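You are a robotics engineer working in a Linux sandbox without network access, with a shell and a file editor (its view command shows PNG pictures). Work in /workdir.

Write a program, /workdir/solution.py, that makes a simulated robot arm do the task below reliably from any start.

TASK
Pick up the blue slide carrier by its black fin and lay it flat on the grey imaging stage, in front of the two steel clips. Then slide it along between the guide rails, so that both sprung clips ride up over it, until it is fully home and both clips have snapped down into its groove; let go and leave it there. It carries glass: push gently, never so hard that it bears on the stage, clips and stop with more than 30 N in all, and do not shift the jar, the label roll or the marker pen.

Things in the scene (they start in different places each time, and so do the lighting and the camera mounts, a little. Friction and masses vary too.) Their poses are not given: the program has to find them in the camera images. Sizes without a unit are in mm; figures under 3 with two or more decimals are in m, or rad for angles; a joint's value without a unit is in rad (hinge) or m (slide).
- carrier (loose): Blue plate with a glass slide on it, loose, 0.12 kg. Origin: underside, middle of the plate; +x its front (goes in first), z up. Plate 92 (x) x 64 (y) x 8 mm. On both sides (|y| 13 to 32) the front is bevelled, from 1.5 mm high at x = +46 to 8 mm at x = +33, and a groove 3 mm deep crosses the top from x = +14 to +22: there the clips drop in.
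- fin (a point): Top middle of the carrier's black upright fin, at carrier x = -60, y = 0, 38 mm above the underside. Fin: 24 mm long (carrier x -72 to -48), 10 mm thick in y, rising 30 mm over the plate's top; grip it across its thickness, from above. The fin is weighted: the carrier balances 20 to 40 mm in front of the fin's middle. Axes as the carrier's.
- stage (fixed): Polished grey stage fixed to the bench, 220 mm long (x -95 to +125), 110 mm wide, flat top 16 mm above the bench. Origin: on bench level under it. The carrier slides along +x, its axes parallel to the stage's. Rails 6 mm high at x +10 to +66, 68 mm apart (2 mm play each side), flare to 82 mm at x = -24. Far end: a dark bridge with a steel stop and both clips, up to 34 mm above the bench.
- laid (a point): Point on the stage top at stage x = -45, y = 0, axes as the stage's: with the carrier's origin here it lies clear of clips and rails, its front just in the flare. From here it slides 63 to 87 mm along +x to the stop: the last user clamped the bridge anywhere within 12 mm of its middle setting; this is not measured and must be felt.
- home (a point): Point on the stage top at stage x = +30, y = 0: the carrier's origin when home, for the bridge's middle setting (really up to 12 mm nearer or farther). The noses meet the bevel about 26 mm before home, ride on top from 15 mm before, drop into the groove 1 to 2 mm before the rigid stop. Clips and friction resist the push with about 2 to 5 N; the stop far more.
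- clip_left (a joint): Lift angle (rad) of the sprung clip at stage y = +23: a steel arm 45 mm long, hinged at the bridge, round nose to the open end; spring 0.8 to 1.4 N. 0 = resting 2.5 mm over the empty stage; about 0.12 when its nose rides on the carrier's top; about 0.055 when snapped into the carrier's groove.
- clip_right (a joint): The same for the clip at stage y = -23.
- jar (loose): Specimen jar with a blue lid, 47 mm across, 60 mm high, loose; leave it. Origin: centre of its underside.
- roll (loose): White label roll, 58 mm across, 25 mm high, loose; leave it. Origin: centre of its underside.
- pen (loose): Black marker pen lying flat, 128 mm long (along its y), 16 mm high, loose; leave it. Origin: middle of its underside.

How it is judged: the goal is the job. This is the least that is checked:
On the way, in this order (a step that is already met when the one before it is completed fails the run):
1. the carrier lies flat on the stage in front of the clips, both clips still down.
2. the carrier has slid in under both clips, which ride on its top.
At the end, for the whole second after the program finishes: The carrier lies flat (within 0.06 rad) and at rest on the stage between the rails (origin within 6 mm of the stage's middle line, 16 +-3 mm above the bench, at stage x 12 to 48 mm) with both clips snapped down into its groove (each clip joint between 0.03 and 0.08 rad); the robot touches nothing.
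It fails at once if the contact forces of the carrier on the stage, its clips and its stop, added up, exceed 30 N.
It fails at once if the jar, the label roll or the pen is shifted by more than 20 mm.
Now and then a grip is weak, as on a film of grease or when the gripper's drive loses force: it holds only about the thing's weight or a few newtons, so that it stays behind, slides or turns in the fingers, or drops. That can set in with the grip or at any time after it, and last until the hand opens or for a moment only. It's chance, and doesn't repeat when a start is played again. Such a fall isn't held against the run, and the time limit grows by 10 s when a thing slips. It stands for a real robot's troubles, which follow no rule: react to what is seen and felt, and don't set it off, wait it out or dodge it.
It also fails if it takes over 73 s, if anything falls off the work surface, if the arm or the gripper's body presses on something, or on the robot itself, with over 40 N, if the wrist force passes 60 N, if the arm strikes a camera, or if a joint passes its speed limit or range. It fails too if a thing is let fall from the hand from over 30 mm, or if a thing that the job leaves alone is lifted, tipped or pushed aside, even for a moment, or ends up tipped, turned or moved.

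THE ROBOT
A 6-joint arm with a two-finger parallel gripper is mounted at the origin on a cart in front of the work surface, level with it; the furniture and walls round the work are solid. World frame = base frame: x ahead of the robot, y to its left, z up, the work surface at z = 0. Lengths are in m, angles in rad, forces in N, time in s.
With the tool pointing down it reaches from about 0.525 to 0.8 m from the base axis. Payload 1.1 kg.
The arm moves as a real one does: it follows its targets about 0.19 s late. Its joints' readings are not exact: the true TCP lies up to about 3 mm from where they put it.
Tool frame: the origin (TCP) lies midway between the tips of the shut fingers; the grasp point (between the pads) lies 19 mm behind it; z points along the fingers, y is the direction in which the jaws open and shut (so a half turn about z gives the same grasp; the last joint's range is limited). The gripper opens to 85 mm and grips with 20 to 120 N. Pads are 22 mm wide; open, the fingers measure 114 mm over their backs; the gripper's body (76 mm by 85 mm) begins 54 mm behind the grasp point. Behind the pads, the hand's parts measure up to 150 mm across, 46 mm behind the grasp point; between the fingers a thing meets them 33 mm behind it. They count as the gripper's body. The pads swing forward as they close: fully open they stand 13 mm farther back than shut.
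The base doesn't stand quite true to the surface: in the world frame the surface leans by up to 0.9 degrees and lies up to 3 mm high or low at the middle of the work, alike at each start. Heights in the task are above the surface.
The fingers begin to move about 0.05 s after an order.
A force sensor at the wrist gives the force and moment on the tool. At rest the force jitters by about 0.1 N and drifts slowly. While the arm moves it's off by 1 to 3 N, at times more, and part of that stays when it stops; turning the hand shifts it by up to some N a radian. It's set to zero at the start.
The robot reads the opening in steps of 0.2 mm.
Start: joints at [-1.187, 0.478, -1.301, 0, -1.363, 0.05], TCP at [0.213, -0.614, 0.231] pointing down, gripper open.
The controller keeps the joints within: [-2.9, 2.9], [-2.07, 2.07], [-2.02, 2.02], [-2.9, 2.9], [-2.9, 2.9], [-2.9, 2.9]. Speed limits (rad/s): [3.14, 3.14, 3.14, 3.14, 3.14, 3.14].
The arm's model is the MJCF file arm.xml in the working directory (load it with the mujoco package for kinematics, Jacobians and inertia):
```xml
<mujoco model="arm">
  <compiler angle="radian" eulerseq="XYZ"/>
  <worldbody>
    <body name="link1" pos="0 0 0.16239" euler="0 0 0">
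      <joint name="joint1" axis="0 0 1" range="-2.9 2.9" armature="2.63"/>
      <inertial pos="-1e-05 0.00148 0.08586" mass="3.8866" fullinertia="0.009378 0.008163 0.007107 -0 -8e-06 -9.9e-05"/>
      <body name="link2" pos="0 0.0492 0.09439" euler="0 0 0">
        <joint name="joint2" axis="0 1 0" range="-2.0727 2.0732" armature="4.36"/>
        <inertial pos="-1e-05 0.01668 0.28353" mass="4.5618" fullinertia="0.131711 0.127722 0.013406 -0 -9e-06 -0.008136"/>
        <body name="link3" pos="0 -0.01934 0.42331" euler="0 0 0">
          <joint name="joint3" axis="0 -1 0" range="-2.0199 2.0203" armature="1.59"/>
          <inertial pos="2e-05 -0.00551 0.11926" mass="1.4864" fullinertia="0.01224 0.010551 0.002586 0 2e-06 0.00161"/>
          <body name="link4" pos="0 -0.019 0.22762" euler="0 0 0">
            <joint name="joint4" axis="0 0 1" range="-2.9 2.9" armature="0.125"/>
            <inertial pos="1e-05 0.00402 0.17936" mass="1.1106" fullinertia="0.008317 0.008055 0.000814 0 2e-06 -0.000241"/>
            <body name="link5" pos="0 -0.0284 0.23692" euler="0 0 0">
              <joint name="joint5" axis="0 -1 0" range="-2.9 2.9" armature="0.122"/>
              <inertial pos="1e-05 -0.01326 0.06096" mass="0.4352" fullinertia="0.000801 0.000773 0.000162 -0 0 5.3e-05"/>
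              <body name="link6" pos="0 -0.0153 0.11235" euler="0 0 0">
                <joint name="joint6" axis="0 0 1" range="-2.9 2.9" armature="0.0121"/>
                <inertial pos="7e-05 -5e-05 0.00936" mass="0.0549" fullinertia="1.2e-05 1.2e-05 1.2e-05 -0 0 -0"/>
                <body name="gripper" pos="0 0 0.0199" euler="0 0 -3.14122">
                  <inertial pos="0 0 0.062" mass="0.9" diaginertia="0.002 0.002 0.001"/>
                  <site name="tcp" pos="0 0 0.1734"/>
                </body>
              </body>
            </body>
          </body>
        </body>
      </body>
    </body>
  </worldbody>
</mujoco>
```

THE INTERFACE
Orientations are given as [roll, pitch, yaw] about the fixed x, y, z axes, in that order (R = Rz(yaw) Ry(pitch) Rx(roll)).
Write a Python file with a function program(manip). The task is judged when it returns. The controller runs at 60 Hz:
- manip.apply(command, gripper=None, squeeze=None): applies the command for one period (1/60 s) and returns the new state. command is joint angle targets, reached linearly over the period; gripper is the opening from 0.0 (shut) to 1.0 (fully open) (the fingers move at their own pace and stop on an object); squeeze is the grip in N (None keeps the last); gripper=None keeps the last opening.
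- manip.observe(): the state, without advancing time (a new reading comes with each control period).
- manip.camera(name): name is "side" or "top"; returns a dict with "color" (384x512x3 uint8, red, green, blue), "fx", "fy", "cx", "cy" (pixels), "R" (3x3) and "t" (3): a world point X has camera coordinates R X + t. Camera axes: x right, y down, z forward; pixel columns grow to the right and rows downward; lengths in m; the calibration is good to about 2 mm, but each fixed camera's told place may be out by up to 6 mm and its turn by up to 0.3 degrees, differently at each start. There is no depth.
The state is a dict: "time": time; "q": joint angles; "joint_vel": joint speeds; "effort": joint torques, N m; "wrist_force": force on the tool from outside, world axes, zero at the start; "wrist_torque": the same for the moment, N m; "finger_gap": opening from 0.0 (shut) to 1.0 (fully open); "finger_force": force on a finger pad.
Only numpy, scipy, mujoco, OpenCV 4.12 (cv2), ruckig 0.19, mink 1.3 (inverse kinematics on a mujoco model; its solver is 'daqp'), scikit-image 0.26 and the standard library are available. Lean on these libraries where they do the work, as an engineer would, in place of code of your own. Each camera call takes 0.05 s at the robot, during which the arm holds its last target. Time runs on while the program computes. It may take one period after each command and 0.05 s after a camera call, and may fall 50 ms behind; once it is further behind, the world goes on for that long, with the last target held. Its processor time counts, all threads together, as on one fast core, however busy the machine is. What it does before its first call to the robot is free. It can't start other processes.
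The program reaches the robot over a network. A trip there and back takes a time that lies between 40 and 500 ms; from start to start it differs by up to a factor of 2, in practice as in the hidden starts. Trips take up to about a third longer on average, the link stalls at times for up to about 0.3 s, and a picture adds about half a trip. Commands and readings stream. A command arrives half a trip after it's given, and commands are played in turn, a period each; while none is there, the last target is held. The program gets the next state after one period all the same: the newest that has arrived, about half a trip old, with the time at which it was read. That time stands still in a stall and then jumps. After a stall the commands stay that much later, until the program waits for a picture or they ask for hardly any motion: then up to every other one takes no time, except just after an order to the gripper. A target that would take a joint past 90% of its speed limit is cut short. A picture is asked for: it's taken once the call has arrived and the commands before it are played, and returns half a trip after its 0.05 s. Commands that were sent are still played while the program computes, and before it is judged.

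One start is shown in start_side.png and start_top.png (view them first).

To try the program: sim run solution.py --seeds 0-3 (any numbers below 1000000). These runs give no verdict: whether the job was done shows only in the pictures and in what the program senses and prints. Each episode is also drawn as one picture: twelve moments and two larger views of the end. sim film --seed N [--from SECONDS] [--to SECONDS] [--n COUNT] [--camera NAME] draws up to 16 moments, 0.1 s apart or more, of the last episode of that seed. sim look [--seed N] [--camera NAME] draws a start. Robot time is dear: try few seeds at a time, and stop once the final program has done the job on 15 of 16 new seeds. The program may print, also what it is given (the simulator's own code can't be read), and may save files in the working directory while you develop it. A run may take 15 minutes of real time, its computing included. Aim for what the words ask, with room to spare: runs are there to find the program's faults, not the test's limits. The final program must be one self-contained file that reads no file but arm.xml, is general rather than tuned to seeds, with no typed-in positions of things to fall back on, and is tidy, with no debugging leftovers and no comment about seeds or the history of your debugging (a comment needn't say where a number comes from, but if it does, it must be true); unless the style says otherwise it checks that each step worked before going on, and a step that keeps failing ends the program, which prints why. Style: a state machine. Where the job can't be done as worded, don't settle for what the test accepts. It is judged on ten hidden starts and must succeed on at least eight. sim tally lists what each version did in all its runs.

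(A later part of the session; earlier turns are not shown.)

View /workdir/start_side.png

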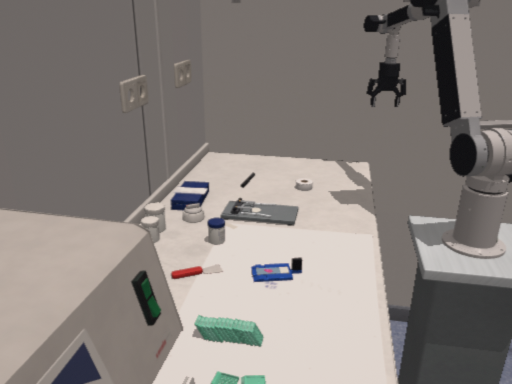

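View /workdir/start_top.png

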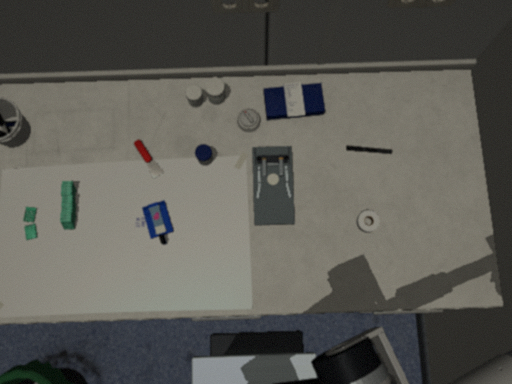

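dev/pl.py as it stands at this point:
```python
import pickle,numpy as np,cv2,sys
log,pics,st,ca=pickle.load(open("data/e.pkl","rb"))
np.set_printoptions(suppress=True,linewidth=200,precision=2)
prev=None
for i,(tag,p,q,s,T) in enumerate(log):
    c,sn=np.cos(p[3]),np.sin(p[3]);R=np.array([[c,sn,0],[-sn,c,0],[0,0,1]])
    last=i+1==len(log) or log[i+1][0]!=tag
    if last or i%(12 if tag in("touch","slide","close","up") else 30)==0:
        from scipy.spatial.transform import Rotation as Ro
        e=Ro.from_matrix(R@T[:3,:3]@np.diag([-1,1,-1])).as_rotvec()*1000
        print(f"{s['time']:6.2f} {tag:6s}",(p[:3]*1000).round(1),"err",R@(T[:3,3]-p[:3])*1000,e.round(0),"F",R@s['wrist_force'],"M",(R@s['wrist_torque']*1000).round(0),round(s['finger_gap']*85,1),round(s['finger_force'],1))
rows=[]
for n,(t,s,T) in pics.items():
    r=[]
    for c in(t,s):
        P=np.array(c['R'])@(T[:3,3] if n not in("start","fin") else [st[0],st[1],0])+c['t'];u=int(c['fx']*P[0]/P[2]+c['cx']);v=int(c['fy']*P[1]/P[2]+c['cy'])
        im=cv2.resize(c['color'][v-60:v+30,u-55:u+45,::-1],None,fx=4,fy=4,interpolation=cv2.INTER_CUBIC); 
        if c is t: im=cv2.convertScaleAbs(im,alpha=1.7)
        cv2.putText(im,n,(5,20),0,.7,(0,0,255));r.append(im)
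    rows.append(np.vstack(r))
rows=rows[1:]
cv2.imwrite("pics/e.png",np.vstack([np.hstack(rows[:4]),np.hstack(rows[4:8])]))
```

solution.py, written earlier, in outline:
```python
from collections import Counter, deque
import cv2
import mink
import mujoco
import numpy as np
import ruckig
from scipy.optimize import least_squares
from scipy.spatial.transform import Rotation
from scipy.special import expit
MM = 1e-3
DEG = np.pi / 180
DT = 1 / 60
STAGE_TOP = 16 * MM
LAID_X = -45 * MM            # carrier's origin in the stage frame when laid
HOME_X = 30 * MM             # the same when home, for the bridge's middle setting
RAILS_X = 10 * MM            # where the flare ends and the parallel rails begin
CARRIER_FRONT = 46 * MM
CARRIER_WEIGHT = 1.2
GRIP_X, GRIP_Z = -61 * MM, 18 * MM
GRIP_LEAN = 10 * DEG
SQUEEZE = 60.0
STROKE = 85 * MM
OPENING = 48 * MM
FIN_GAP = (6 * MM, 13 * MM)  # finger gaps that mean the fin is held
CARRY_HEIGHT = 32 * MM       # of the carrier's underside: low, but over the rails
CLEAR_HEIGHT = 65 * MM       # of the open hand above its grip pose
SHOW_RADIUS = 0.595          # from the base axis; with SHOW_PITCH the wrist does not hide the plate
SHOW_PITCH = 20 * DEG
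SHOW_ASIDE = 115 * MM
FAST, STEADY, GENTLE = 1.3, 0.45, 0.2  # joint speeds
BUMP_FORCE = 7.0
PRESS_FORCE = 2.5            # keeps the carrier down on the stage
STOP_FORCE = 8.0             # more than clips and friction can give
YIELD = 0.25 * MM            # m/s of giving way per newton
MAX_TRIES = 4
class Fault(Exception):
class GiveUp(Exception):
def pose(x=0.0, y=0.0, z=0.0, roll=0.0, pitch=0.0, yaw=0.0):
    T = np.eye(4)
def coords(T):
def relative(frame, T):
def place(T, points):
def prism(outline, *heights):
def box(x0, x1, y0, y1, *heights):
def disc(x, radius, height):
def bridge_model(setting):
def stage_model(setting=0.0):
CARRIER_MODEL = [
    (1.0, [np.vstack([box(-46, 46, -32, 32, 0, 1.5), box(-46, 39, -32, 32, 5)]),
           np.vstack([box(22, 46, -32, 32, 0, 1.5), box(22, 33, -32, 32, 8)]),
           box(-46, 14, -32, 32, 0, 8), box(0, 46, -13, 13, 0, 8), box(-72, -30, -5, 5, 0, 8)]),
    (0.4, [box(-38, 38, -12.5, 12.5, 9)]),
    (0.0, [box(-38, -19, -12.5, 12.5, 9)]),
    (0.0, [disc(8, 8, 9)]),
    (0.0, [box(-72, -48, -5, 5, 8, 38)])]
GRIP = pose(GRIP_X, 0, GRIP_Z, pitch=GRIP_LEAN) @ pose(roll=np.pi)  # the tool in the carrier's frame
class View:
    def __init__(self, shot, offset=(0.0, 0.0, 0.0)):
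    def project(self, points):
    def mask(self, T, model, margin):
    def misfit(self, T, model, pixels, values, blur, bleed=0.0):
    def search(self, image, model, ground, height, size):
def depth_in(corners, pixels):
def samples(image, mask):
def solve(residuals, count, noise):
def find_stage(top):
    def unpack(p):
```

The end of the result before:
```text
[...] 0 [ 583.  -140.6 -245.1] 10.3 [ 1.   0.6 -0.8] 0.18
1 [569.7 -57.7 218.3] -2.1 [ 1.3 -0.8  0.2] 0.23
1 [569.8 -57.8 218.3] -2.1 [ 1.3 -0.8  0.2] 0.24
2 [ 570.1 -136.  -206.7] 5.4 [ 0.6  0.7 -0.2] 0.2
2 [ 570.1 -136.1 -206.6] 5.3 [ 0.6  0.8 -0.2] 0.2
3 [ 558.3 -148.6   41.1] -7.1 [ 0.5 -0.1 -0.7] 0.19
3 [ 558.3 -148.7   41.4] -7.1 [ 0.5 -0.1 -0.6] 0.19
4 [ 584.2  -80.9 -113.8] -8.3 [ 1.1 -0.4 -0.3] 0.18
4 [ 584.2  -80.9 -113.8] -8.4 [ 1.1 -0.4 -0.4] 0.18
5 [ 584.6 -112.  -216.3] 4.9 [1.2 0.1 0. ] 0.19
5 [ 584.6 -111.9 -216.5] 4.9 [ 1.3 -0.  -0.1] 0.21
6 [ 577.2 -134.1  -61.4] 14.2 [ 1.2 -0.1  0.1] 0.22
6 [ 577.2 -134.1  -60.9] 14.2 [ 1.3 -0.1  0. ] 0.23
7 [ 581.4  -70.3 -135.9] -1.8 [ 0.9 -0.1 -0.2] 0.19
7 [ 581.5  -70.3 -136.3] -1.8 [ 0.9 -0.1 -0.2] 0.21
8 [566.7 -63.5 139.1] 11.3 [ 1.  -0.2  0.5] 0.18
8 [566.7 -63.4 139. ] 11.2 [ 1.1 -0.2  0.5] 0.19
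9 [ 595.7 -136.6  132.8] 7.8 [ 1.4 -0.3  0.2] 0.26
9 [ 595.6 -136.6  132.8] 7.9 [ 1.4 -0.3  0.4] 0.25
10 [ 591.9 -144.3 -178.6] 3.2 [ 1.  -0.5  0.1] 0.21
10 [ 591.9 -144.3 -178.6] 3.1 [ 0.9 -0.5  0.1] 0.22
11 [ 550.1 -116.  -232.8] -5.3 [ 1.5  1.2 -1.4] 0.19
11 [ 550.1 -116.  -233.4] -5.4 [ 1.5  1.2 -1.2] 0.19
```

```bash
cd /workdir; cat > dev/wrap_tail.py <<'E'

_program=program
def program(manip):
    import pickle,os,sys
    np.set_printoptions(suppress=True,linewidth=200)
    log=[];pics=[]
    class W:
        def observe(s): return manip.observe()
        def camera(s,n):
            c=manip.camera(n); pics.append((n,job.arm.state['time'],c)); return c
        def apply(s,q,**k):
            f=sys._getframe(); names=[]
            while f: names.append(f.f_code.co_name); f=f.f_back
            tag=names[names.index('run')-1]+":"+names[2]
            k=inject(tag,job,k)
            st=manip.apply(q,**k); log.append((tag,np.array(q),st,job.zero.copy())); return st
    job=Job(W())
    try: job.run()
    except GiveUp as r: print("stopped",r)
    finally:
        i=0
        while os.path.exists(f"/workdir/data/r{i}.pkl"): i+=1
        pickle.dump((log,pics,job.stage,job.bridge),open(f"/workdir/data/r{i}.pkl","wb")); print("log",i)
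def inject(tag,job,k): return k
E
cat > dev/go.sh <<'E'
cd /workdir; cat solution.py dev/wrap_tail.py $2 > dev/w.py; sim run dev/w.py --seeds $1
E
cat > dev/pl.py <<'E'
import sys,pickle; sys.path.insert(0,'.')
from solution import *
np.set_printoptions(suppress=True,linewidth=200,precision=1,floatmode='fixed')
log,pics,S,b=pickle.load(open(f"data/r{sys.argv[1]}.pkl","rb")); pat=sys.argv[2].split(","); n=int(sys.argv[3])
class M:
    def observe(s): return log[0][2]
a=Arm(M()); R=S[:3,:3]
for i,(tag,q,s,z) in enumerate(log):
    last=i+1==len(log) or log[i+1][0]!=tag
    if last or (i%n==0 and any(p in tag for p in pat)):
        c=relative(S,a.fk(q)@np.linalg.inv(GRIP))*1e3; m=relative(S,a.fk(s['q'])@np.linalg.inv(GRIP))*1e3
        print(f"{s['time']:6.2f} {tag:16s}",c[:3],"err",m-c,"F",(s['wrist_force']-z)@R,"M",(s['wrist_torque']@R*1e3).astype(int),round(s['finger_gap']*85,1),round(s['finger_force']))
E
bash dev/go.sh 3; python3 dev/pl.py 0 feel,fingers 12
```

```text
seed 3: ran (60.36 s, 1.82 s of it while the program computed)
  peaks (forces smoothed over 0.04 s; joint_speed as a share of its limit): {'wrist_N': 9.36, 'joint_speed': 0.41}
  printed:
      0.0 s  DBG [ 558.3 -148.6    0.     0.     0.    41.1] -7.1 [519.5 247.8   0.    0.    0.  236.2] [0.9 0.4 0. ] 0.95
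      5.7 s  lift: bumped into something
     10.3 s  DBG locate [-21.8 395.4   0.1   9.8  -0.3 208.8] 0.95
     10.3 s  DBG final [-21.8 395.4   0.    0.    0.  206.9] short 44.7
     15.5 s  lift: bumped into something
     20.1 s  DBG locate [-21.2 393.2   0.1  13.   -0.8 220.1] 0.96
     20.1 s  DBG final [-21.3 393.1   0.    0.    0.  218.7] short 44.1
     24.7 s  grasp: the fingers did not close on the fin
     28.0 s  DBG locate [-20.3 390.6   0.1  14.3  -2.5 230.4] 0.96
     28.0 s  DBG final [-20.3 390.5   0.    0.    0.  229. ] short 43.2
     32.6 s  grasp: the fingers did not close on the fin
     35.9 s  DBG locate [-19.4 388.    0.1  12.9  -1.2 241.6] 0.96
     35.9 s  DBG final [-19.4 387.9   0.    0.    0.  239.8] short 42.2
     40.5 s  grasp: the fingers did not close on the fin
     43.8 s  DBG locate [-18.3 385.3   0.2  11.7  -1.5 253.1] 0.96
     43.8 s  DBG final [-18.3 385.3   0.    0.    0.  252.5] short 41.2
     49.1 s  lift: bumped into something
     53.7 s  DBG locate [-17.8 383.1   0.2  11.3   0.7 265.7] 0.96
     53.7 s  DBG final [-17.8 383.1   0.    0.    0.  264.4] short 40.6
     59.0 s  lift: bumped into something
    stopped lift failed 4 times, last because bumped into something
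    log 0
seed 3 drawn, picture: /workdir/pics/film_14_3.png
1 run
  0.62 grasp:grasp      [-342.7 -510.1  222.9] err [-0.2 -0.1  0.0 -0.6 -0.0  0.2] F [-0.2 -0.1  0.1] M [-11   9  -2] 85.0 0
  3.82 grasp:move       [-22.0 397.7  -0.0] err [ 0.2  0.1  0.7 -0.0 -0.6  0.2] F [-0.3 -0.0  0.1] M [  19 -103   -4] 48.0 0
  4.02 grasp:fingers    [-22.0 397.7  -0.0] err [ 0.2  0.1  0.3  0.0 -0.6  0.1] F [ 0.0 -0.0  1.2] M [  15 -114    7] 44.4 0
  4.22 grasp:fingers    [-22.0 397.7  -0.0] err [ 0.0  0.0  0.1  0.0 -0.2  0.1] F [0.0 0.1 1.2] M [  21 -108   -9] 32.1 0
  4.42 grasp:fingers    [-22.0 397.7  -0.0] err [ 0.0  0.0  0.0 -0.0 -0.0  0.0] F [-0.2  0.0  1.2] M [  32 -104    3] 19.9 0
  4.62 grasp:fingers    [-22.0 397.7  -0.0] err [ 0.1  0.1  0.1  0.2 -0.3  0.2] F [-0.2  0.4  7.2] M [ 72 183 -26] 8.5 59
  4.99 grasp:wait       [-22.0 397.7  -0.0] err [ 0.1  0.1  0.1  0.1 -0.3  0.3] F [-0.5  0.7  7.5] M [ 46 127 -31] 8.5 59
  5.33 lift:move        [-21.7 397.9  14.5] err [ -0.4  -0.1 -14.3   0.3   0.3  -0.1] F [ 0.5 -0.2 -0.5] M [  17 -152    4] 8.5 58
  5.34 lift:halt        [-22.1 397.9   0.3] err [-0.3  0.0  0.2  0.3  0.7 -0.3] F [-0.0  0.1 -0.5] M [  24 -124   -2] 8.5 58
  5.66 lift:wait        [-22.1 397.9   0.3] err [ 0.1  0.4  2.1  0.9 -0.3 -1.0] F [-0.2  0.0 -0.4] M [  42 -112   -7] 8.5 58
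  5.97 set_down:wait    [-22.1 397.9   0.3] err [ 0.1  0.2  0.3  0.4 -0.2 -0.3] F [ 0.2  0.1 -0.4] M [  35 -100   -6] 8.5 58
  6.15 set_down:move    [-22.0 398.0   0.5] err [-0.1 -0.1 -0.1  0.5  0.2  0.1] F [-0.1 -0.0 -0.1] M [  22 -118   -7] 8.5 58
  6.21 set_down:feel    [-22.0 398.0   0.2] err [-0.1 -0.0  0.2  0.6  0.2  0.1] F [-0.0 -0.2  0.2] M [  27 -117   -1] 8.5 58
  6.41 set_down:feel    [-22.0 398.0  -0.8] err [-0.1 -0.1  1.1  0.2  0.2  0.0] F [ 0.3  0.2 -0.0] M [  31 -119    9] 8.5 58
  6.56 set_down:feel    [-22.0 398.0  -1.6] err [-0.0 -0.1  1.7 -0.2  0.1  0.3] F [-0.9  0.1  5.9] M [-30 173 -23] 8.5 59
  6.58 set_down:halt    [-22.0 398.0   0.1] err [-0.0  0.0  0.0 -0.0  0.0  0.1] F [-1.1  0.2  6.6] M [-41 230 -37] 8.5 59
  6.89 set_down:wait    [-22.0 398.0   0.1] err [-0.0  0.0 -0.0 -0.2  0.0  0.2] F [-1.5 -0.2  9.4] M [-71 418 -39] 8.5 60
  7.01 release:fingers  [-22.0 398.0   0.1] err [-0.0  0.0 -0.0 -0.2  0.0  0.2] F [-1.6 -0.1  8.9] M [-70 404 -39] 8.5 60
  7.22 release:fingers  [-22.0 398.0   0.1] err [ 0.1 -0.0 -0.1 -0.3 -0.2  0.4] F [ 0.0 -0.1  1.4] M [  21 -109    2] 18.7 0
  7.42 release:fingers  [-22.0 398.0   0.1] err [ 0.1 -0.1 -0.1 -0.4 -0.3  0.5] F [-0.1  0.0  1.5] M [  27 -100    0] 30.3 0
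  7.60 release:fingers  [-22.0 398.0   0.1] err [ 0.1 -0.0 -0.1 -0.3 -0.3  0.4] F [-0.1 -0.2  1.7] M [  27 -101   13] 36.6 0
  7.97 release:wait     [-22.0 398.0   0.1] err [ 0.0  0.0 -0.1 -0.0 -0.2  0.1] F [0.0 0.0 1.4] M [  18 -109    0] 48.0 0
 10.28 release:move     [-132.0 -261.8  122.9] err [10.7 10.6 -0.8 -5.3  4.5 25.6] F [-0.0 -2.1  1.9] M [-85  84   6] 48.0 0
 10.82 grasp:grasp      [-132.0 -261.8  122.9] err [ 0.7  0.7 -0.1  0.6  0.2  0.9] F [0.1 0.1 1.5] M [-7  3 -3] 48.0 0
 13.70 grasp:move       [-21.3 395.4  -0.0] err [ 0.2  0.1  0.7 -0.0 -0.5  0.1] F [-0.0 -0.0  1.6] M [  15 -119   14] 48.0 0
 13.74 grasp:fingers    [-21.3 395.4  -0.0] err [ 0.3  0.1  0.6  0.0 -0.7  0.2] F [ 0.1 -0.1  1.7] M [  15 -102    7] 48.0 0
 13.95 grasp:fingers    [-21.3 395.4  -0.0] err [ 0.1  0.1  0.3  0.1 -0.5  0.1] F [-0.0  0.1  1.7] M [  19 -102    5] 41.3 0
 14.14 grasp:fingers    [-21.3 395.4  -0.0] err [ 0.1  0.0  0.1  0.0 -0.2  0.0] F [0.0 0.1 1.6] M [  27 -109    5] 29.3 0
 14.34 grasp:fingers    [-21.3 395.4  -0.0] err [ 0.0  0.0  0.0 -0.0 -0.0  0.1] F [0.1 0.2 1.5] M [  42 -118   -1] 17.2 0
 14.50 grasp:fingers    [-21.3 395.4  -0.0] err [ 0.1  0.1  0.1  0.1 -0.3  0.3] F [0.0 0.7 7.4] M [ 64 177 -17] 8.5 59
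 14.87 grasp:wait       [-21.3 395.4  -0.0] err [ 0.1  0.1  0.1  0.1 -0.3  0.3] F [-0.4  0.6  7.7] M [ 47 116 -20] 8.5 59
 15.19 lift:move        [-21.1 395.6  14.5] err [ -0.4  -0.1 -14.2   0.3   0.2  -0.1] F [ 0.6  0.1 -0.1] M [  11 -145    4] 8.5 58
 15.21 lift:halt        [-21.5 395.5   0.3] err [-0.3  0.0  0.1  0.2  0.7 -0.3] F [-0.3  0.3 -0.2] M [  28 -141    7] 8.5 58
 15.53 lift:wait        [-21.5 395.5   0.3] err [ 0.1  0.4  2.1  0.9 -0.4 -1.0] F [ 0.3  0.2 -0.2] M [  34 -117    2] 8.5 58
 15.86 set_down:wait    [-21.5 395.5   0.3] err [ 0.1  0.2  0.2  0.5 -0.2 -0.4] F [ 0.0  0.1 -0.1] M [  37 -111   -7] 8.5 58
 16.02 set_down:move    [-21.4 395.7   0.5] err [-0.1 -0.1 -0.1  0.6  0.2  0.2] F [-0.4 -0.2 -0.1] M [  23 -108   -2] 8.5 58
 16.15 set_down:feel    [-21.4 395.7  -0.1] err [-0.0 -0.2  0.4  0.4  0.1  0.4] F [0.0 0.0 0.1] M [  19 -120   -8] 8.5 58
 16.35 set_down:feel    [-21.4 395.7  -1.1] err [-0.0 -0.1  1.2  0.1  0.1  0.1] F [-0.4  0.3  2.5] M [  8 -24 -10] 8.5 59
 16.45 set_down:feel    [-21.4 395.7  -1.6] err [-0.0 -0.1  1.7 -0.2  0.1  0.3] F [-1.1  0.1  6.4] M [-39 204 -27] 8.5 59
 16.46 set_down:halt    [-21.4 395.7   0.1] err [-0.0  0.0 -0.0 -0.0  0.0  0.0] F [-1.3  0.2  6.7] M [-39 229 -27] 8.5 59
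 16.79 set_down:wait    [-21.4 395.7   0.1] err [-0.0  0.0 -0.0 -0.2  0.0  0.2] F [-1.8 -0.1  9.4] M [-68 415 -45] 8.5 60
 16.94 release:fingers  [-21.4 395.7   0.1] err [ 0.0  0.0 -0.1 -0.2 -0.1  0.3] F [0.1 1.2 3.2] M [ 46 -80 -10] 9.1 42
 17.14 release:fingers  [-21.4 395.7   0.1] err [ 0.1 -0.0 -0.1 -0.4 -0.2  0.4] F [-0.2  0.2  1.3] M [  28 -103   -2] 20.3 0
 17.34 release:fingers  [-21.4 395.7   0.1] err [ 0.1 -0.1 -0.1 -0.5 -0.3  0.5] F [-0.1  0.0  1.7] M [  18 -112    1] 31.9 0
 17.49 release:fingers  [-21.4 395.7   0.1] err [ 0.1 -0.0 -0.1 -0.3 -0.2  0.4] F [-0.1  0.1  1.6] M [  24 -101    2] 40.4 0
 17.88 release:wait     [-21.4 395.7   0.1] err [ 0.0  0.1 -0.1 -0.0 -0.2  0.1] F [-0.1  0.0  1.6] M [  29 -104   -2] 48.0 0
 20.11 release:move     [-132.0 -261.8  122.9] err [10.3 10.1 -0.7 -5.4  4.4 25.2] F [-1.1 -2.1  0.2] M [-80  77   1] 48.0 0
 20.66 grasp:grasp      [-132.0 -261.8  122.9] err [ 0.7  0.7 -0.1  0.6  0.2  0.9] F [ 0.0 -0.0  1.4] M [ 0 -4  8] 48.0 0
 23.49 grasp:move       [-20.8 393.2  -0.0] err [ 0.3  0.1  0.7 -0.1 -0.6  0.2] F [-0.1 -0.0  1.6] M [  26 -116   -2] 48.0 0
 23.68 grasp:fingers    [-20.8 393.2  -0.0] err [ 0.2  0.1  0.3  0.0 -0.6  0.1] F [-0.2  0.0  1.1] M [  22 -105    0] 45.5 0
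 23.88 grasp:fingers    [-20.8 393.2  -0.0] err [ 0.1  0.0  0.1  0.0 -0.2  0.0] F [-0.3  0.3  1.3] M [ 22 -94   5] 33.1 0
 24.07 grasp:fingers    [-20.8 393.2  -0.0] err [ 0.0  0.0  0.0 -0.0 -0.1  0.0] F [-0.3  0.2  1.1] M [  27 -109    3] 21.2 0
 24.27 grasp:fingers    [-20.8 393.2  -0.0] err [-0.2  0.4  0.0  1.2  0.1 -0.8] F [-1.3  1.1  5.4] M [-162  122 -130] 9.2 26
 24.30 grasp:fingers    [-20.8 393.2  -0.0] err [ 0.1  0.1  0.1  0.1 -0.3  0.3] F [-0.4  0.8  7.1] M [ 71 149 -24] 8.5 59
 24.68 grasp:wait       [-20.8 393.2  -0.0] err [ 0.0  0.0 -0.0 -0.1 -0.1  0.4] F [0.0 0.4 1.1] M [  19 -158    7] 9.8 5
 24.88 release:fingers  [-20.8 393.2  -0.0] err [-0.1  0.2 -0.2  0.3  0.1  0.1] F [-0.4  0.4  1.6] M [  33 -107    5] 13.0 0
 25.08 release:fingers  [-20.8 393.2  -0.0] err [-0.2  0.2 -0.2  0.5  0.2 -0.1] F [-0.4  0.5  1.2] M [  43 -104   -5] 24.3 0
 25.27 release:fingers  [-20.8 393.2  -0.0] err [-0.1  0.1 -0.2  0.2  0.1  0.1] F [-0.2  0.3  1.3] M [  25 -105    1] 35.1 0
 25.38 release:fingers  [-20.8 393.2  -0.0] err [-0.1  0.1 -0.2  0.3  0.1  0.1] F [-0.2  0.3  1.3] M [  27 -100    1] 40.8 0
 25.74 release:wait     [-20.8 393.2  -0.0] err [-0.1  0.1 -0.2  0.2  0.1  0.1] F [-0.3  0.4  1.2] M [  29 -111    0] 48.0 0
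 27.98 release:move     [-132.0 -261.8  122.9] err [ 9.8  9.7 -0.7 -5.4  4.2 24.7] F [ 0.0 -1.9  0.5] M [-89  70  10] 48.0 0
 28.55 grasp:grasp      [-132.0 -261.8  122.9] err [ 0.6  0.6 -0.1  0.5  0.2  0.8] F [0.1 0.4 1.1] M [-1 -3 -3] 48.0 0
 31.45 grasp:move       [-19.8 390.6  -0.0] err [ 0.3  0.1  0.7 -0.0 -0.7  0.2] F [-0.1  0.0  1.3] M [  22 -104    1] 48.0 0
 31.63 grasp:fingers    [-19.8 390.6  -0.0] err [ 0.2  0.1  0.3  0.0 -0.6  0.1] F [0.0 0.1 1.2] M [  25 -104    0] 45.5 0
 31.83 grasp:fingers    [-19.8 390.6  -0.0] err [ 0.1  0.0  0.1 -0.0 -0.2  0.1] F [ 0.0 -0.0  1.2] M [  26 -108    0] 33.1 0
 32.02 grasp:fingers    [-19.8 390.6  -0.0] err [ 0.0  0.0  0.0  0.0 -0.0  0.0] F [-0.0 -0.1  1.4] M [  27 -115   -3] 21.2 0
 32.23 grasp:fingers    [-19.8 390.6  -0.0] err [-0.1  0.2  0.0  0.6 -0.0 -0.1] F [-0.9 -0.2  4.1] M [79 80 35] 9.1 35
 32.25 grasp:fingers    [-19.8 390.6  -0.0] err [ 0.1  0.1  0.1  0.1 -0.3  0.3] F [0.0 0.4 6.9] M [ 81 167 -26] 8.5 59
 32.62 grasp:wait       [-19.8 390.6  -0.0] err [ 0.0  0.0 -0.0 -0.2 -0.2  0.4] F [ 0.0 -0.1  1.2] M [  14 -151    7] 9.8 6
 32.83 release:fingers  [-19.8 390.6  -0.0] err [-0.1  0.1 -0.1  0.1 -0.0  0.3] F [-0.1  0.2  2.0] M [  33 -129   -3] 12.7 0
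 33.03 release:fingers  [-19.8 390.6  -0.0] err [-0.2  0.2 -0.2  0.5  0.2 -0.1] F [-0.2  0.0  1.2] M [  31 -113   12] 24.3 0
 33.23 release:fingers  [-19.8 390.6  -0.0] err [-0.1  0.1 -0.2  0.2  0.1  0.1] F [-0.0  0.1  1.3] M [ 38 -99  -1] 35.1 0
 33.33 release:fingers  [-19.8 390.6  -0.0] err [-0.1  0.1 -0.2  0.2  0.1  0.1] F [-0.1 -0.1  1.4] M [  33 -111    9] 40.8 0
 33.70 release:wait     [-19.8 390.6  -0.0] err [-0.1  0.1 -0.2  0.2  0.1  0.1] F [0.0 0.0 1.5] M [  33 -106    4] 48.0 0
 35.91 release:move     [-132.0 -261.8  122.9] err [11.4 11.4 -0.9 -5.9  4.8 29.0] F [-0.8  0.1  1.8] M [-84  74   9] 48.0 0
 36.47 grasp:grasp      [-132.0 -261.8  122.9] err [ 0.7  0.7 -0.0  0.6  0.2  0.9] F [ 0.0 -0.3  1.4] M [ 0 14 -3] 48.0 0
 39.31 grasp:move       [-18.9 388.0  -0.0] err [ 0.3  0.1  0.7 -0.1 -0.6  0.2] F [-0.1 -0.2  1.5] M [  27 -108   -1] 48.0 0
 39.36 grasp:fingers    [-18.9 388.0  -0.0] err [ 0.3  0.1  0.6 -0.0 -0.7  0.2] F [-0.0  0.1  1.3] M [  25 -100    0] 48.0 0
 39.56 grasp:fingers    [-18.9 388.0  -0.0] err [ 0.1  0.1  0.3  0.0 -0.5  0.1] F [-0.2  0.1  1.1] M [  39 -108    4] 41.7 0
 39.77 grasp:fingers    [-18.9 388.0  -0.0] err [ 0.0  0.0  0.1 -0.0 -0.1  0.0] F [-0.4  0.1  1.3] M [  29 -108    8] 29.0 0
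 39.97 grasp:fingers    [-18.9 388.0  -0.0] err [ 0.0  0.0  0.0 -0.0 -0.0  0.0] F [-0.2 -0.1  1.3] M [  32 -108   -6] 16.8 0
 40.12 grasp:fingers    [-18.9 388.0  -0.0] err [ 0.1  0.1  0.1  0.1 -0.3  0.3] F [-0.2  0.5  6.8] M [ 75 159 -32] 8.5 59
 40.48 grasp:wait       [-18.9 388.0  -0.0] err [ 0.0  0.0 -0.0 -0.1 -0.1  0.4] F [-0.1  0.0  1.1] M [  24 -154    5] 9.8 9
 40.56 release:fingers  [-18.9 388.0  -0.0] err [ 0.0  0.0 -0.0 -0.1 -0.1  0.4] F [-0.0  0.1  1.1] M [  20 -157    7] 9.8 9
 40.77 release:fingers  [-18.9 388.0  -0.0] err [-0.1  0.1 -0.2  0.0  0.0  0.3] F [-0.3  0.2  1.0] M [ 25 -96   2] 17.8 0
 40.96 release:fingers  [-18.9 388.0  -0.0] err [-0.1  0.0 -0.2 -0.1  0.1  0.3] F [-0.2  0.1  1.2] M [  22 -111    4] 28.6 0
 41.16 release:fingers  [-18.9 388.0  -0.0] err [-0.1  0.1 -0.2  0.2  0.1  0.1] F [-0.1 -0.1  1.2] M [  24 -104    8] 39.9 0
 41.18 release:fingers  [-18.9 388.0  -0.0] err [-0.1  0.1 -0.2  0.3  0.1  0.1] F [-0.2  0.3  1.2] M [ 35 -96  -4] 41.1 0
 41.57 release:wait     [-18.9 388.0  -0.0] err [-0.1  0.1 -0.2  0.2  0.1  0.2] F [-0.2  0.1  1.1] M [  23 -110    2] 48.0 0
 43.83 release:move     [-132.0 -261.8  122.9] err [10.9 10.9 -0.8 -5.9  4.7 28.4] F [-1.6 -1.8  0.7] M [-78  77  -4] 48.0 0
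 44.37 grasp:grasp      [-132.0 -261.8  122.9] err [ 0.7  0.8 -0.1  0.7  0.2  0.9] F [0.3 0.3 1.0] M [ 3  2 -8] 48.0 0
 47.22 grasp:move       [-17.8 385.4  -0.0] err [ 0.3  0.1  0.7 -0.1 -0.6  0.2] F [-0.1  0.1  1.2] M [  30 -103   -3] 48.0 0
 47.28 grasp:fingers    [-17.8 385.4  -0.0] err [ 0.3  0.1  0.6 -0.0 -0.7  0.1] F [-0.2  0.0  1.3] M [  19 -105    3] 48.0 0
 47.48 grasp:fingers    [-17.8 385.4  -0.0] err [ 0.1  0.1  0.2  0.0 -0.4  0.1] F [-0.0 -0.0  1.3] M [  29 -108    8] 40.8 0
 47.69 grasp:fingers    [-17.8 385.4  -0.0] err [ 0.0  0.0  0.1  0.0 -0.1  0.0] F [-0.2 -0.0  1.3] M [  29 -101   -4] 28.1 0
 47.89 grasp:fingers    [-17.8 385.4  -0.0] err [-0.1  0.2 -0.0  0.6  0.1 -0.5] F [-0.1  0.2  1.1] M [  45 -113   -1] 15.8 0
 48.02 grasp:fingers    [-17.8 385.4  -0.0] err [ 0.1  0.1  0.1 -0.1 -0.3  0.5] F [-0.0  0.8  6.2] M [ 81 108 -23] 8.5 59
 48.39 grasp:wait       [-17.8 385.4  -0.0] err [ 0.1  0.0  0.1 -0.2 -0.3  0.5] F [-0.2  0.7  6.5] M [67 59 -6] 8.5 59
 48.73 lift:move        [-17.6 385.5  16.0] err [ -0.7   0.0 -15.6   0.7   0.9  -0.6] F [-0.4  0.3 -0.5] M [  28 -136    0] 8.5 58
 48.75 lift:halt        [-18.3 385.5   0.4] err [-0.3  0.1  0.2  0.5  0.8 -0.5] F [-0.3  0.1 -0.8] M [  37 -114    6] 8.5 58
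 49.08 lift:wait        [-18.3 385.5   0.4] err [ 0.5  0.3  2.3  0.3 -0.9 -0.3] F [-0.5 -0.0 -0.7] M [  31 -119   -3] 8.5 58
 49.39 set_down:wait    [-18.3 385.5   0.4] err [ 0.1  0.1  0.2  0.1 -0.3 -0.2] F [ 0.0  0.3 -0.2] M [  38 -119    6] 8.5 58
 49.57 set_down:move    [-18.1 385.6   0.7] err [-0.1 -0.1 -0.1  0.7  0.7  0.1] F [-0.0  0.0  0.0] M [  36 -118    0] 8.5 58
 49.69 set_down:feel    [-18.1 385.6   0.1] err [-0.0 -0.1  0.4  0.5  0.6  0.4] F [-0.0  0.0  0.0] M [  29 -128    1] 8.5 58
 49.89 set_down:feel    [-18.1 385.6  -0.9] err [ 0.0  0.1  1.2  0.5 -0.1 -0.2] F [-0.0 -0.3  0.1] M [  37 -130   -4] 8.5 58
 50.03 set_down:feel    [-18.1 385.6  -1.6] err [-0.0  0.1  1.8  0.2  0.0 -0.0] F [-1.0  0.3  5.7] M [-22 190 -29] 8.5 59
 50.05 set_down:halt    [-18.1 385.8   0.1] err [ 0.0 -0.0  0.0 -0.0 -0.0  0.1] F [-1.3  0.2  6.5] M [-31 242 -37] 8.5 59
 50.38 set_down:wait    [-18.1 385.8   0.1] err [ 0.0  0.0 -0.0 -0.3 -0.0  0.4] F [-1.6  0.1  9.0] M [-62 420 -53] 8.5 60
 50.49 release:fingers  [-18.1 385.8   0.1] err [ 0.0  0.0 -0.0 -0.3 -0.0  0.3] F [-1.5  0.2  8.7] M [-72 393 -50] 8.5 60
 50.69 release:fingers  [-18.1 385.8   0.1] err [ 0.1 -0.0 -0.1 -0.5 -0.3  0.5] F [-0.1  0.2  1.4] M [  35 -107   -4] 18.7 0
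 50.89 release:fingers  [-18.1 385.8   0.1] err [ 0.1 -0.0 -0.1 -0.4 -0.3  0.5] F [0.0 0.3 1.5] M [  30 -114    0] 30.3 0
 51.08 release:fingers  [-18.1 385.8   0.1] err [ 0.0  0.0 -0.1 -0.2 -0.2  0.3] F [-0.0  0.3  1.4] M [  31 -105    6] 40.8 0
 51.46 release:wait     [-18.1 385.8   0.1] err [ 0.0  0.1 -0.1 -0.0 -0.2  0.1] F [0.1 0.1 1.4] M [  18 -108    6] 48.0 0
 53.66 release:move     [-132.0 -261.8  122.9] err [11.5 11.5 -0.9 -6.2  4.9 30.3] F [-0.0 -0.7  1.6] M [-91  61   2] 48.0 0
 54.18 grasp:grasp      [-132.0 -261.8  122.9] err [ 0.8  0.8 -0.1  0.8  0.2  0.9] F [0.4 0.3 1.5] M [ 4 -3 -6] 48.0 0
 57.04 grasp:move       [-17.3 383.1  -0.0] err [ 0.3  0.1  0.7 -0.1 -0.7  0.2] F [ 0.0 -0.1  1.3] M [  28 -107    2] 48.0 0
 57.21 grasp:fingers    [-17.3 383.1  -0.0] err [ 0.2  0.1  0.4 -0.0 -0.6  0.1] F [-0.2  0.2  1.5] M [  31 -108    4] 46.4 0
 57.41 grasp:fingers    [-17.3 383.1  -0.0] err [ 0.1  0.0  0.1 -0.0 -0.2  0.1] F [0.0 0.0 1.1] M [  28 -109    0] 34.2 0
 57.60 grasp:fingers    [-17.3 383.1  -0.0] err [ 0.0  0.0  0.0 -0.0 -0.1  0.0] F [-0.1  0.2  1.3] M [  38 -112    4] 22.3 0
 57.80 grasp:fingers    [-17.3 383.1  -0.0] err [-0.3  0.5 -0.1  1.7  0.2 -1.1] F [-0.6  0.6  2.8] M [175 -18  92] 10.1 7
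 57.83 grasp:fingers    [-17.3 383.1  -0.0] err [ 0.1  0.1  0.1  0.1 -0.2  0.3] F [-1.0  0.3  6.1] M [  1 174 -35] 8.7 51
 58.21 grasp:wait       [-17.3 383.1  -0.0] err [ 0.1  0.1  0.1 -0.2 -0.3  0.5] F [0.2 0.9 6.4] M [ 60  47 -16] 8.5 59
 58.62 lift:move        [-17.0 383.2  22.0] err [ -1.8  -0.1 -19.6   1.4   3.6  -1.4] F [ 0.2 -0.4 -0.8] M [  49 -110    0] 8.5 58
 58.64 lift:halt        [-18.9 383.2   2.3] err [-0.1 -0.2  0.8 -0.4  0.3  0.3] F [-0.1 -0.2 -0.9] M [  19 -101    5] 8.5 58
 58.95 lift:wait        [-18.9 383.2   2.3] err [ 0.7  0.7  3.2  1.4 -1.5 -1.3] F [ 0.1  0.2 -0.6] M [  55 -101   -3] 8.5 58
```

```bash
cd /workdir; python3 dev/pl.py 0 set_down,grasp:wait,grasp:fing 2 | awk '($1>5.9 && $1<6.95)||($1>24.2&&$1<24.7)'; sed -i 's/precision=1,/precision=2,/' dev/pl.py;  python3 dev/pl.py 0 set_down 2 | awk '($1>16 && $1<16.8)'
```

```text
  5.91 set_down:wait    [-22.1 397.9   0.3] err [ 0.2  0.1  0.3 -0.1 -0.4  0.1] F [-0.0 -0.0 -0.3] M [   9 -125    1] 8.5 58
  5.95 set_down:wait    [-22.1 397.9   0.3] err [ 0.2  0.1  0.3  0.1 -0.3 -0.1] F [ 0.1 -0.0 -0.3] M [  16 -121   -1] 8.5 58
  5.97 set_down:wait    [-22.1 397.9   0.3] err [ 0.1  0.2  0.3  0.4 -0.2 -0.3] F [ 0.2  0.1 -0.4] M [  35 -100   -6] 8.5 58
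  6.02 set_down:move    [-22.1 397.9   0.3] err [ 0.1  0.2  0.2  0.5 -0.2 -0.4] F [-0.0  0.1 -0.2] M [  20 -110    0] 8.5 58
  6.05 set_down:move    [-22.1 397.9   0.4] err [ 0.0  0.1  0.1  0.3 -0.1 -0.0] F [-0.1 -0.2  0.2] M [  29 -125    0] 8.5 58
  6.08 set_down:move    [-22.0 398.0   0.5] err [ 0.0 -0.1 -0.0  0.3 -0.0  0.2] F [ 0.0 -0.3  0.1] M [  20 -115    0] 8.5 58
  6.11 set_down:move    [-22.0 398.0   0.5] err [-0.0 -0.1 -0.1  0.3  0.0  0.3] F [ 0.0 -0.1  0.2] M [  20 -127    2] 8.5 58
  6.15 set_down:move    [-22.0 398.0   0.5] err [-0.1 -0.1 -0.1  0.5  0.2  0.1] F [-0.1 -0.0 -0.1] M [  22 -118   -7] 8.5 58
  6.18 set_down:feel    [-22.0 398.0   0.4] err [-0.1 -0.1  0.0  0.6  0.2  0.0] F [ 0.1 -0.0  0.1] M [  27 -118    0] 8.5 58
  6.21 set_down:feel    [-22.0 398.0   0.2] err [-0.1 -0.0  0.2  0.6  0.2  0.1] F [-0.0 -0.2  0.2] M [  27 -117   -1] 8.5 58
  6.24 set_down:feel    [-22.0 398.0   0.0] err [-0.1 -0.1  0.4  0.4  0.1  0.2] F [-0.1 -0.0  0.2] M [  16 -112    4] 8.5 58
  6.28 set_down:feel    [-22.0 398.0  -0.1] err [-0.0 -0.1  0.5  0.4  0.1  0.3] F [ 0.2 -0.0  0.0] M [  18 -127   -4] 8.5 58
  6.31 set_down:feel    [-22.0 398.0  -0.3] err [-0.1 -0.1  0.7  0.4  0.1  0.3] F [-0.0  0.0  0.2] M [  22 -121    0] 8.5 58
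  6.34 set_down:feel    [-22.0 398.0  -0.5] err [-0.1 -0.1  0.9  0.3  0.1  0.1] F [ 0.0 -0.0  0.1] M [  31 -126    8] 8.5 58
  6.38 set_down:feel    [-22.0 398.0  -0.6] err [-0.1 -0.1  1.0  0.3  0.2  0.1] F [-0.1  0.1 -0.1] M [  18 -121   10] 8.5 58
  6.41 set_down:feel    [-22.0 398.0  -0.8] err [-0.1 -0.1  1.1  0.2  0.2  0.0] F [ 0.3  0.2 -0.0] M [  31 -119    9] 8.5 58
  6.45 set_down:feel    [-22.0 398.0  -1.0] err [-0.0 -0.1  1.1  0.1  0.1  0.1] F [-0.3  0.0  1.5] M [ 10 -69   2] 8.5 59
  6.48 set_down:feel    [-22.0 398.0  -1.1] err [-0.1 -0.1  1.3  0.0  0.2  0.1] F [-0.5  0.3  3.9] M [ 13  21 -15] 8.5 59
  6.52 set_down:feel    [-22.0 398.0  -1.3] err [-0.0 -0.1  1.4 -0.1  0.1  0.2] F [-0.7  0.1  4.3] M [  5  43 -13] 8.5 59
  6.55 set_down:feel    [-22.0 398.0  -1.5] err [-0.0 -0.1  1.6 -0.1  0.1  0.3] F [-0.9  0.1  5.3] M [-23 159 -30] 8.5 59
  6.56 set_down:feel    [-22.0 398.0  -1.6] err [-0.0 -0.1  1.7 -0.2  0.1  0.3] F [-0.9  0.1  5.9] M [-30 173 -23] 8.5 59
  6.58 set_down:halt    [-22.0 398.0   0.1] err [-0.0  0.0  0.0 -0.0  0.0  0.1] F [-1.1  0.2  6.6] M [-41 230 -37] 8.5 59
  6.61 set_down:wait    [-22.0 398.0   0.1] err [-0.0  0.0 -0.0 -0.1  0.0  0.1] F [-1.4  0.0  8.3] M [-47 332 -29] 8.5 59
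  6.64 set_down:wait    [-22.0 398.0   0.1] err [-0.0 -0.0 -0.0 -0.1  0.0  0.1] F [-1.7  0.0  9.7] M [-60 416 -31] 8.5 60
  6.68 set_down:wait    [-22.0 398.0   0.1] err [-0.0  0.0 -0.0 -0.2  0.0  0.2] F [-1.9  0.1 10.8] M [-67 483 -43] 8.5 60
  6.72 set_down:wait    [-22.0 398.0   0.1] err [-0.0 -0.0 -0.0 -0.2  0.1  0.2] F [-1.9 -0.0 10.7] M [-71 473 -43] 8.5 60
  6.74 set_down:wait    [-22.0 398.0   0.1] err [ 0.0  0.0 -0.0 -0.2  0.0  0.3] F [-1.8 -0.1 10.8] M [-67 485 -39] 8.5 60
  6.78 set_down:wait    [-22.0 398.0   0.1] err [-0.0  0.0 -0.0 -0.2  0.1  0.3] F [-1.9 -0.0 10.7] M [-74 481 -40] 8.5 60
  6.81 set_down:wait    [-22.0 398.0   0.1] err [-0.0  0.0 -0.0 -0.2  0.1  0.2] F [-1.8  0.1 10.9] M [-62 478 -44] 8.5 60
  6.84 set_down:wait    [-22.0 398.0   0.1] err [-0.0  0.0 -0.0 -0.2  0.1  0.2] F [-1.7 -0.1  9.9] M [-69 448 -43] 8.5 60
  6.88 set_down:wait    [-22.0 398.0   0.1] err [-0.0  0.0 -0.0 -0.2  0.0  0.2] F [-1.6 -0.1  9.4] M [-66 417 -31] 8.5 60
  6.89 set_down:wait    [-22.0 398.0   0.1] err [-0.0  0.0 -0.0 -0.2  0.0  0.2] F [-1.5 -0.2  9.4] M [-71 418 -39] 8.5 60
 24.21 grasp:fingers    [-20.8 393.2  -0.0] err [-0.3  0.4 -0.1  1.5  0.3 -1.2] F [-0.5  0.4  1.2] M [ 52 -73  -4] 13.0 0
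 24.24 grasp:fingers    [-20.8 393.2  -0.0] err [-0.3  0.6 -0.1  1.9  0.4 -1.6] F [-0.5  0.5  1.6] M [136 -38 -18] 11.1 1
 24.27 grasp:fingers    [-20.8 393.2  -0.0] err [-0.2  0.4  0.0  1.2  0.1 -0.8] F [-1.3  1.1  5.4] M [-162  122 -130] 9.2 26
 24.30 grasp:fingers    [-20.8 393.2  -0.0] err [ 0.1  0.1  0.1  0.1 -0.3  0.3] F [-0.4  0.8  7.1] M [ 71 149 -24] 8.5 59
 24.32 grasp:wait       [-20.8 393.2  -0.0] err [ 0.1  0.1  0.1  0.1 -0.3  0.3] F [-0.4  0.8  7.6] M [ 42 129 -16] 8.5 59
 24.34 grasp:wait       [-20.8 393.2  -0.0] err [ 0.1  0.1  0.1  0.1 -0.3  0.3] F [-0.4  0.9  7.0] M [ 55 110 -21] 8.5 59
 24.38 grasp:wait       [-20.8 393.2  -0.0] err [ 0.1  0.1  0.1  0.1 -0.3  0.3] F [-0.5  0.8  7.3] M [ 47 101 -29] 8.5 59
 24.42 grasp:wait       [-20.8 393.2  -0.0] err [ 0.1  0.1  0.1  0.1 -0.3  0.3] F [-0.5  0.8  7.1] M [ 53 104 -30] 8.5 59
 24.44 grasp:wait       [-20.8 393.2  -0.0] err [ 0.1  0.1  0.1  0.1 -0.3  0.3] F [-0.6  1.0  7.3] M [ 55  99 -16] 8.5 59
 24.48 grasp:wait       [-20.8 393.2  -0.0] err [ 0.1  0.1  0.1  0.0 -0.3  0.4] F [0.1 1.0 4.6] M [  91 -115   -2] 8.5 59
 24.52 grasp:wait       [-20.8 393.2  -0.0] err [ 0.1  0.1  0.1  0.0 -0.3  0.4] F [0.1 1.0 5.1] M [ 92 -87  -7] 8.5 59
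 24.55 grasp:wait       [-20.8 393.2  -0.0] err [ 0.0  0.1 -0.0 -0.1 -0.2  0.4] F [-0.2  0.4  1.2] M [   2 -127   13] 9.6 20
 24.58 grasp:wait       [-20.8 393.2  -0.0] err [ 0.0  0.0 -0.0 -0.1 -0.2  0.4] F [-0.1  0.4  0.9] M [  13 -159    8] 9.8 7
 24.61 grasp:wait       [-20.8 393.2  -0.0] err [ 0.0  0.0 -0.0 -0.1 -0.1  0.4] F [-0.2  0.5  1.2] M [  11 -143    3] 9.8 6
 24.65 grasp:wait       [-20.8 393.2  -0.0] err [ 0.0  0.0 -0.0 -0.1 -0.2  0.5] F [0.0 0.4 1.1] M [  15 -152    9] 9.8 5
 24.68 grasp:wait       [-20.8 393.2  -0.0] err [ 0.0  0.0 -0.0 -0.1 -0.1  0.4] F [0.0 0.4 1.1] M [  19 -158    7] 9.8 5
 16.02 set_down:move    [-21.40 395.74   0.52] err [-0.04 -0.11 -0.12  0.55  0.12  0.19] F [-0.21 -0.22  0.05] M [  34 -114    5] 8.5 58
 16.02 set_down:move    [-21.39 395.74   0.52] err [-0.06 -0.10 -0.13  0.59  0.16  0.17] F [-0.36 -0.20 -0.06] M [  23 -108   -2] 8.5 58
 16.04 set_down:feel    [-21.39 395.74   0.43] err [-0.06 -0.07 -0.04  0.66  0.15  0.11] F [-0.34 -0.10  0.13] M [  17 -112    0] 8.5 58
 16.08 set_down:feel    [-21.39 395.74   0.27] err [-0.07 -0.10  0.09  0.59  0.19  0.16] F [-0.20  0.11 -0.17] M [  25 -124    0] 8.5 58
 16.11 set_down:feel    [-21.39 395.74   0.10] err [-0.05 -0.13  0.28  0.47  0.15  0.27] F [-0.26 -0.03 -0.16] M [  31 -122   -8] 8.5 58
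 16.15 set_down:feel    [-21.39 395.74  -0.07] err [-0.04 -0.15  0.44  0.36  0.15  0.38] F [0.02 0.01 0.10] M [  19 -120   -8] 8.5 58
 16.18 set_down:feel    [-21.39 395.74  -0.23] err [-0.03 -0.15  0.61  0.33  0.11  0.41] F [ 0.03 -0.15 -0.01] M [  28 -124    1] 8.5 58
 16.21 set_down:feel    [-21.39 395.74  -0.40] err [-0.04 -0.13  0.78  0.33  0.12  0.24] F [-0.03 -0.13  0.09] M [  26 -122    9] 8.5 58
 16.25 set_down:feel    [-21.39 395.74  -0.57] err [-0.07 -0.12  0.92  0.26  0.17  0.13] F [-0.10 -0.07  0.22] M [  26 -110   -5] 8.5 58
 16.27 set_down:feel    [-21.39 395.74  -0.73] err [-0.06 -0.09  1.03  0.24  0.17  0.12] F [-0.12 -0.07  0.15] M [  21 -119   10] 8.5 58
 16.31 set_down:feel    [-21.39 395.74  -0.90] err [-0.04 -0.07  1.11  0.22  0.09  0.09] F [-0.12  0.02  0.35] M [  18 -115   -6] 8.5 58
 16.35 set_down:feel    [-21.39 395.74  -1.07] err [-0.03 -0.07  1.20  0.07  0.10  0.13] F [-0.36  0.26  2.49] M [  8 -24 -10] 8.5 59
 16.38 set_down:feel    [-21.39 395.74  -1.23] err [-0.03 -0.08  1.34 -0.02  0.12  0.18] F [-0.54  0.22  3.88] M [ 15   4 -10] 8.5 59
 16.41 set_down:feel    [-21.39 395.74  -1.40] err [-0.02 -0.07  1.51 -0.10  0.09  0.24] F [-0.95  0.08  4.60] M [ -9  85 -18] 8.5 59
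 16.45 set_down:feel    [-21.39 395.74  -1.57] err [-0.01 -0.06  1.68 -0.18  0.07  0.32] F [-1.12  0.13  6.39] M [-39 204 -27] 8.5 59
 16.46 set_down:halt    [-21.40 395.68   0.11] err [-0.01  0.00 -0.01 -0.02  0.02  0.01] F [-1.25  0.15  6.72] M [-39 229 -27] 8.5 59
 16.48 set_down:wait    [-21.40 395.68   0.11] err [-0.02  0.00 -0.02 -0.06  0.05  0.06] F [-1.41  0.13  7.76] M [-45 281 -33] 8.5 59
 16.51 set_down:wait    [-21.40 395.68   0.11] err [-0.00  0.01 -0.01 -0.09  0.02  0.10] F [-1.63 -0.11  8.99] M [-55 375 -40] 8.5 60
 16.54 set_down:wait    [-21.40 395.68   0.11] err [-0.01  0.01 -0.02 -0.15  0.05  0.17] F [-1.90 -0.06 10.28] M [-45 433 -37] 8.5 60
 16.57 set_down:wait    [-21.40 395.68   0.11] err [-0.01  0.02 -0.01 -0.17  0.04  0.20] F [-2.00 -0.09 10.74] M [-72 478 -46] 8.5 60
 16.62 set_down:wait    [-21.40 395.68   0.11] err [-0.02  0.01 -0.03 -0.20  0.07  0.23] F [-1.99 -0.11 10.75] M [-77 479 -46] 8.5 60
 16.64 set_down:wait    [-21.40 395.68   0.11] err [-0.01  0.01 -0.02 -0.19  0.06  0.23] F [-2.08  0.05 10.83] M [-77 484 -52] 8.5 60
 16.68 set_down:wait    [-21.40 395.68   0.11] err [-0.02  0.01 -0.03 -0.21  0.08  0.24] F [-1.90 -0.20 10.69] M [-65 491 -39] 8.5 60
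 16.71 set_down:wait    [-21.40 395.68   0.11] err [-0.02  0.01 -0.03 -0.19  0.06  0.22] F [-1.95 -0.20 10.40] M [-70 459 -43] 8.5 60
 16.74 set_down:wait    [-21.40 395.68   0.11] err [-0.01  0.01 -0.02 -0.19  0.04  0.22] F [-1.77 -0.18  9.61] M [-71 430 -42] 8.5 60
 16.77 set_down:wait    [-21.40 395.68   0.11] err [-0.01  0.00 -0.02 -0.20  0.03  0.22] F [-1.70 -0.12  9.30] M [-68 415 -33] 8.5 60
 16.79 set_down:wait    [-21.40 395.68   0.11] err [-0.02  0.00 -0.02 -0.20  0.05  0.23] F [-1.84 -0.09  9.35] M [-68 415 -45] 8.5 60
```

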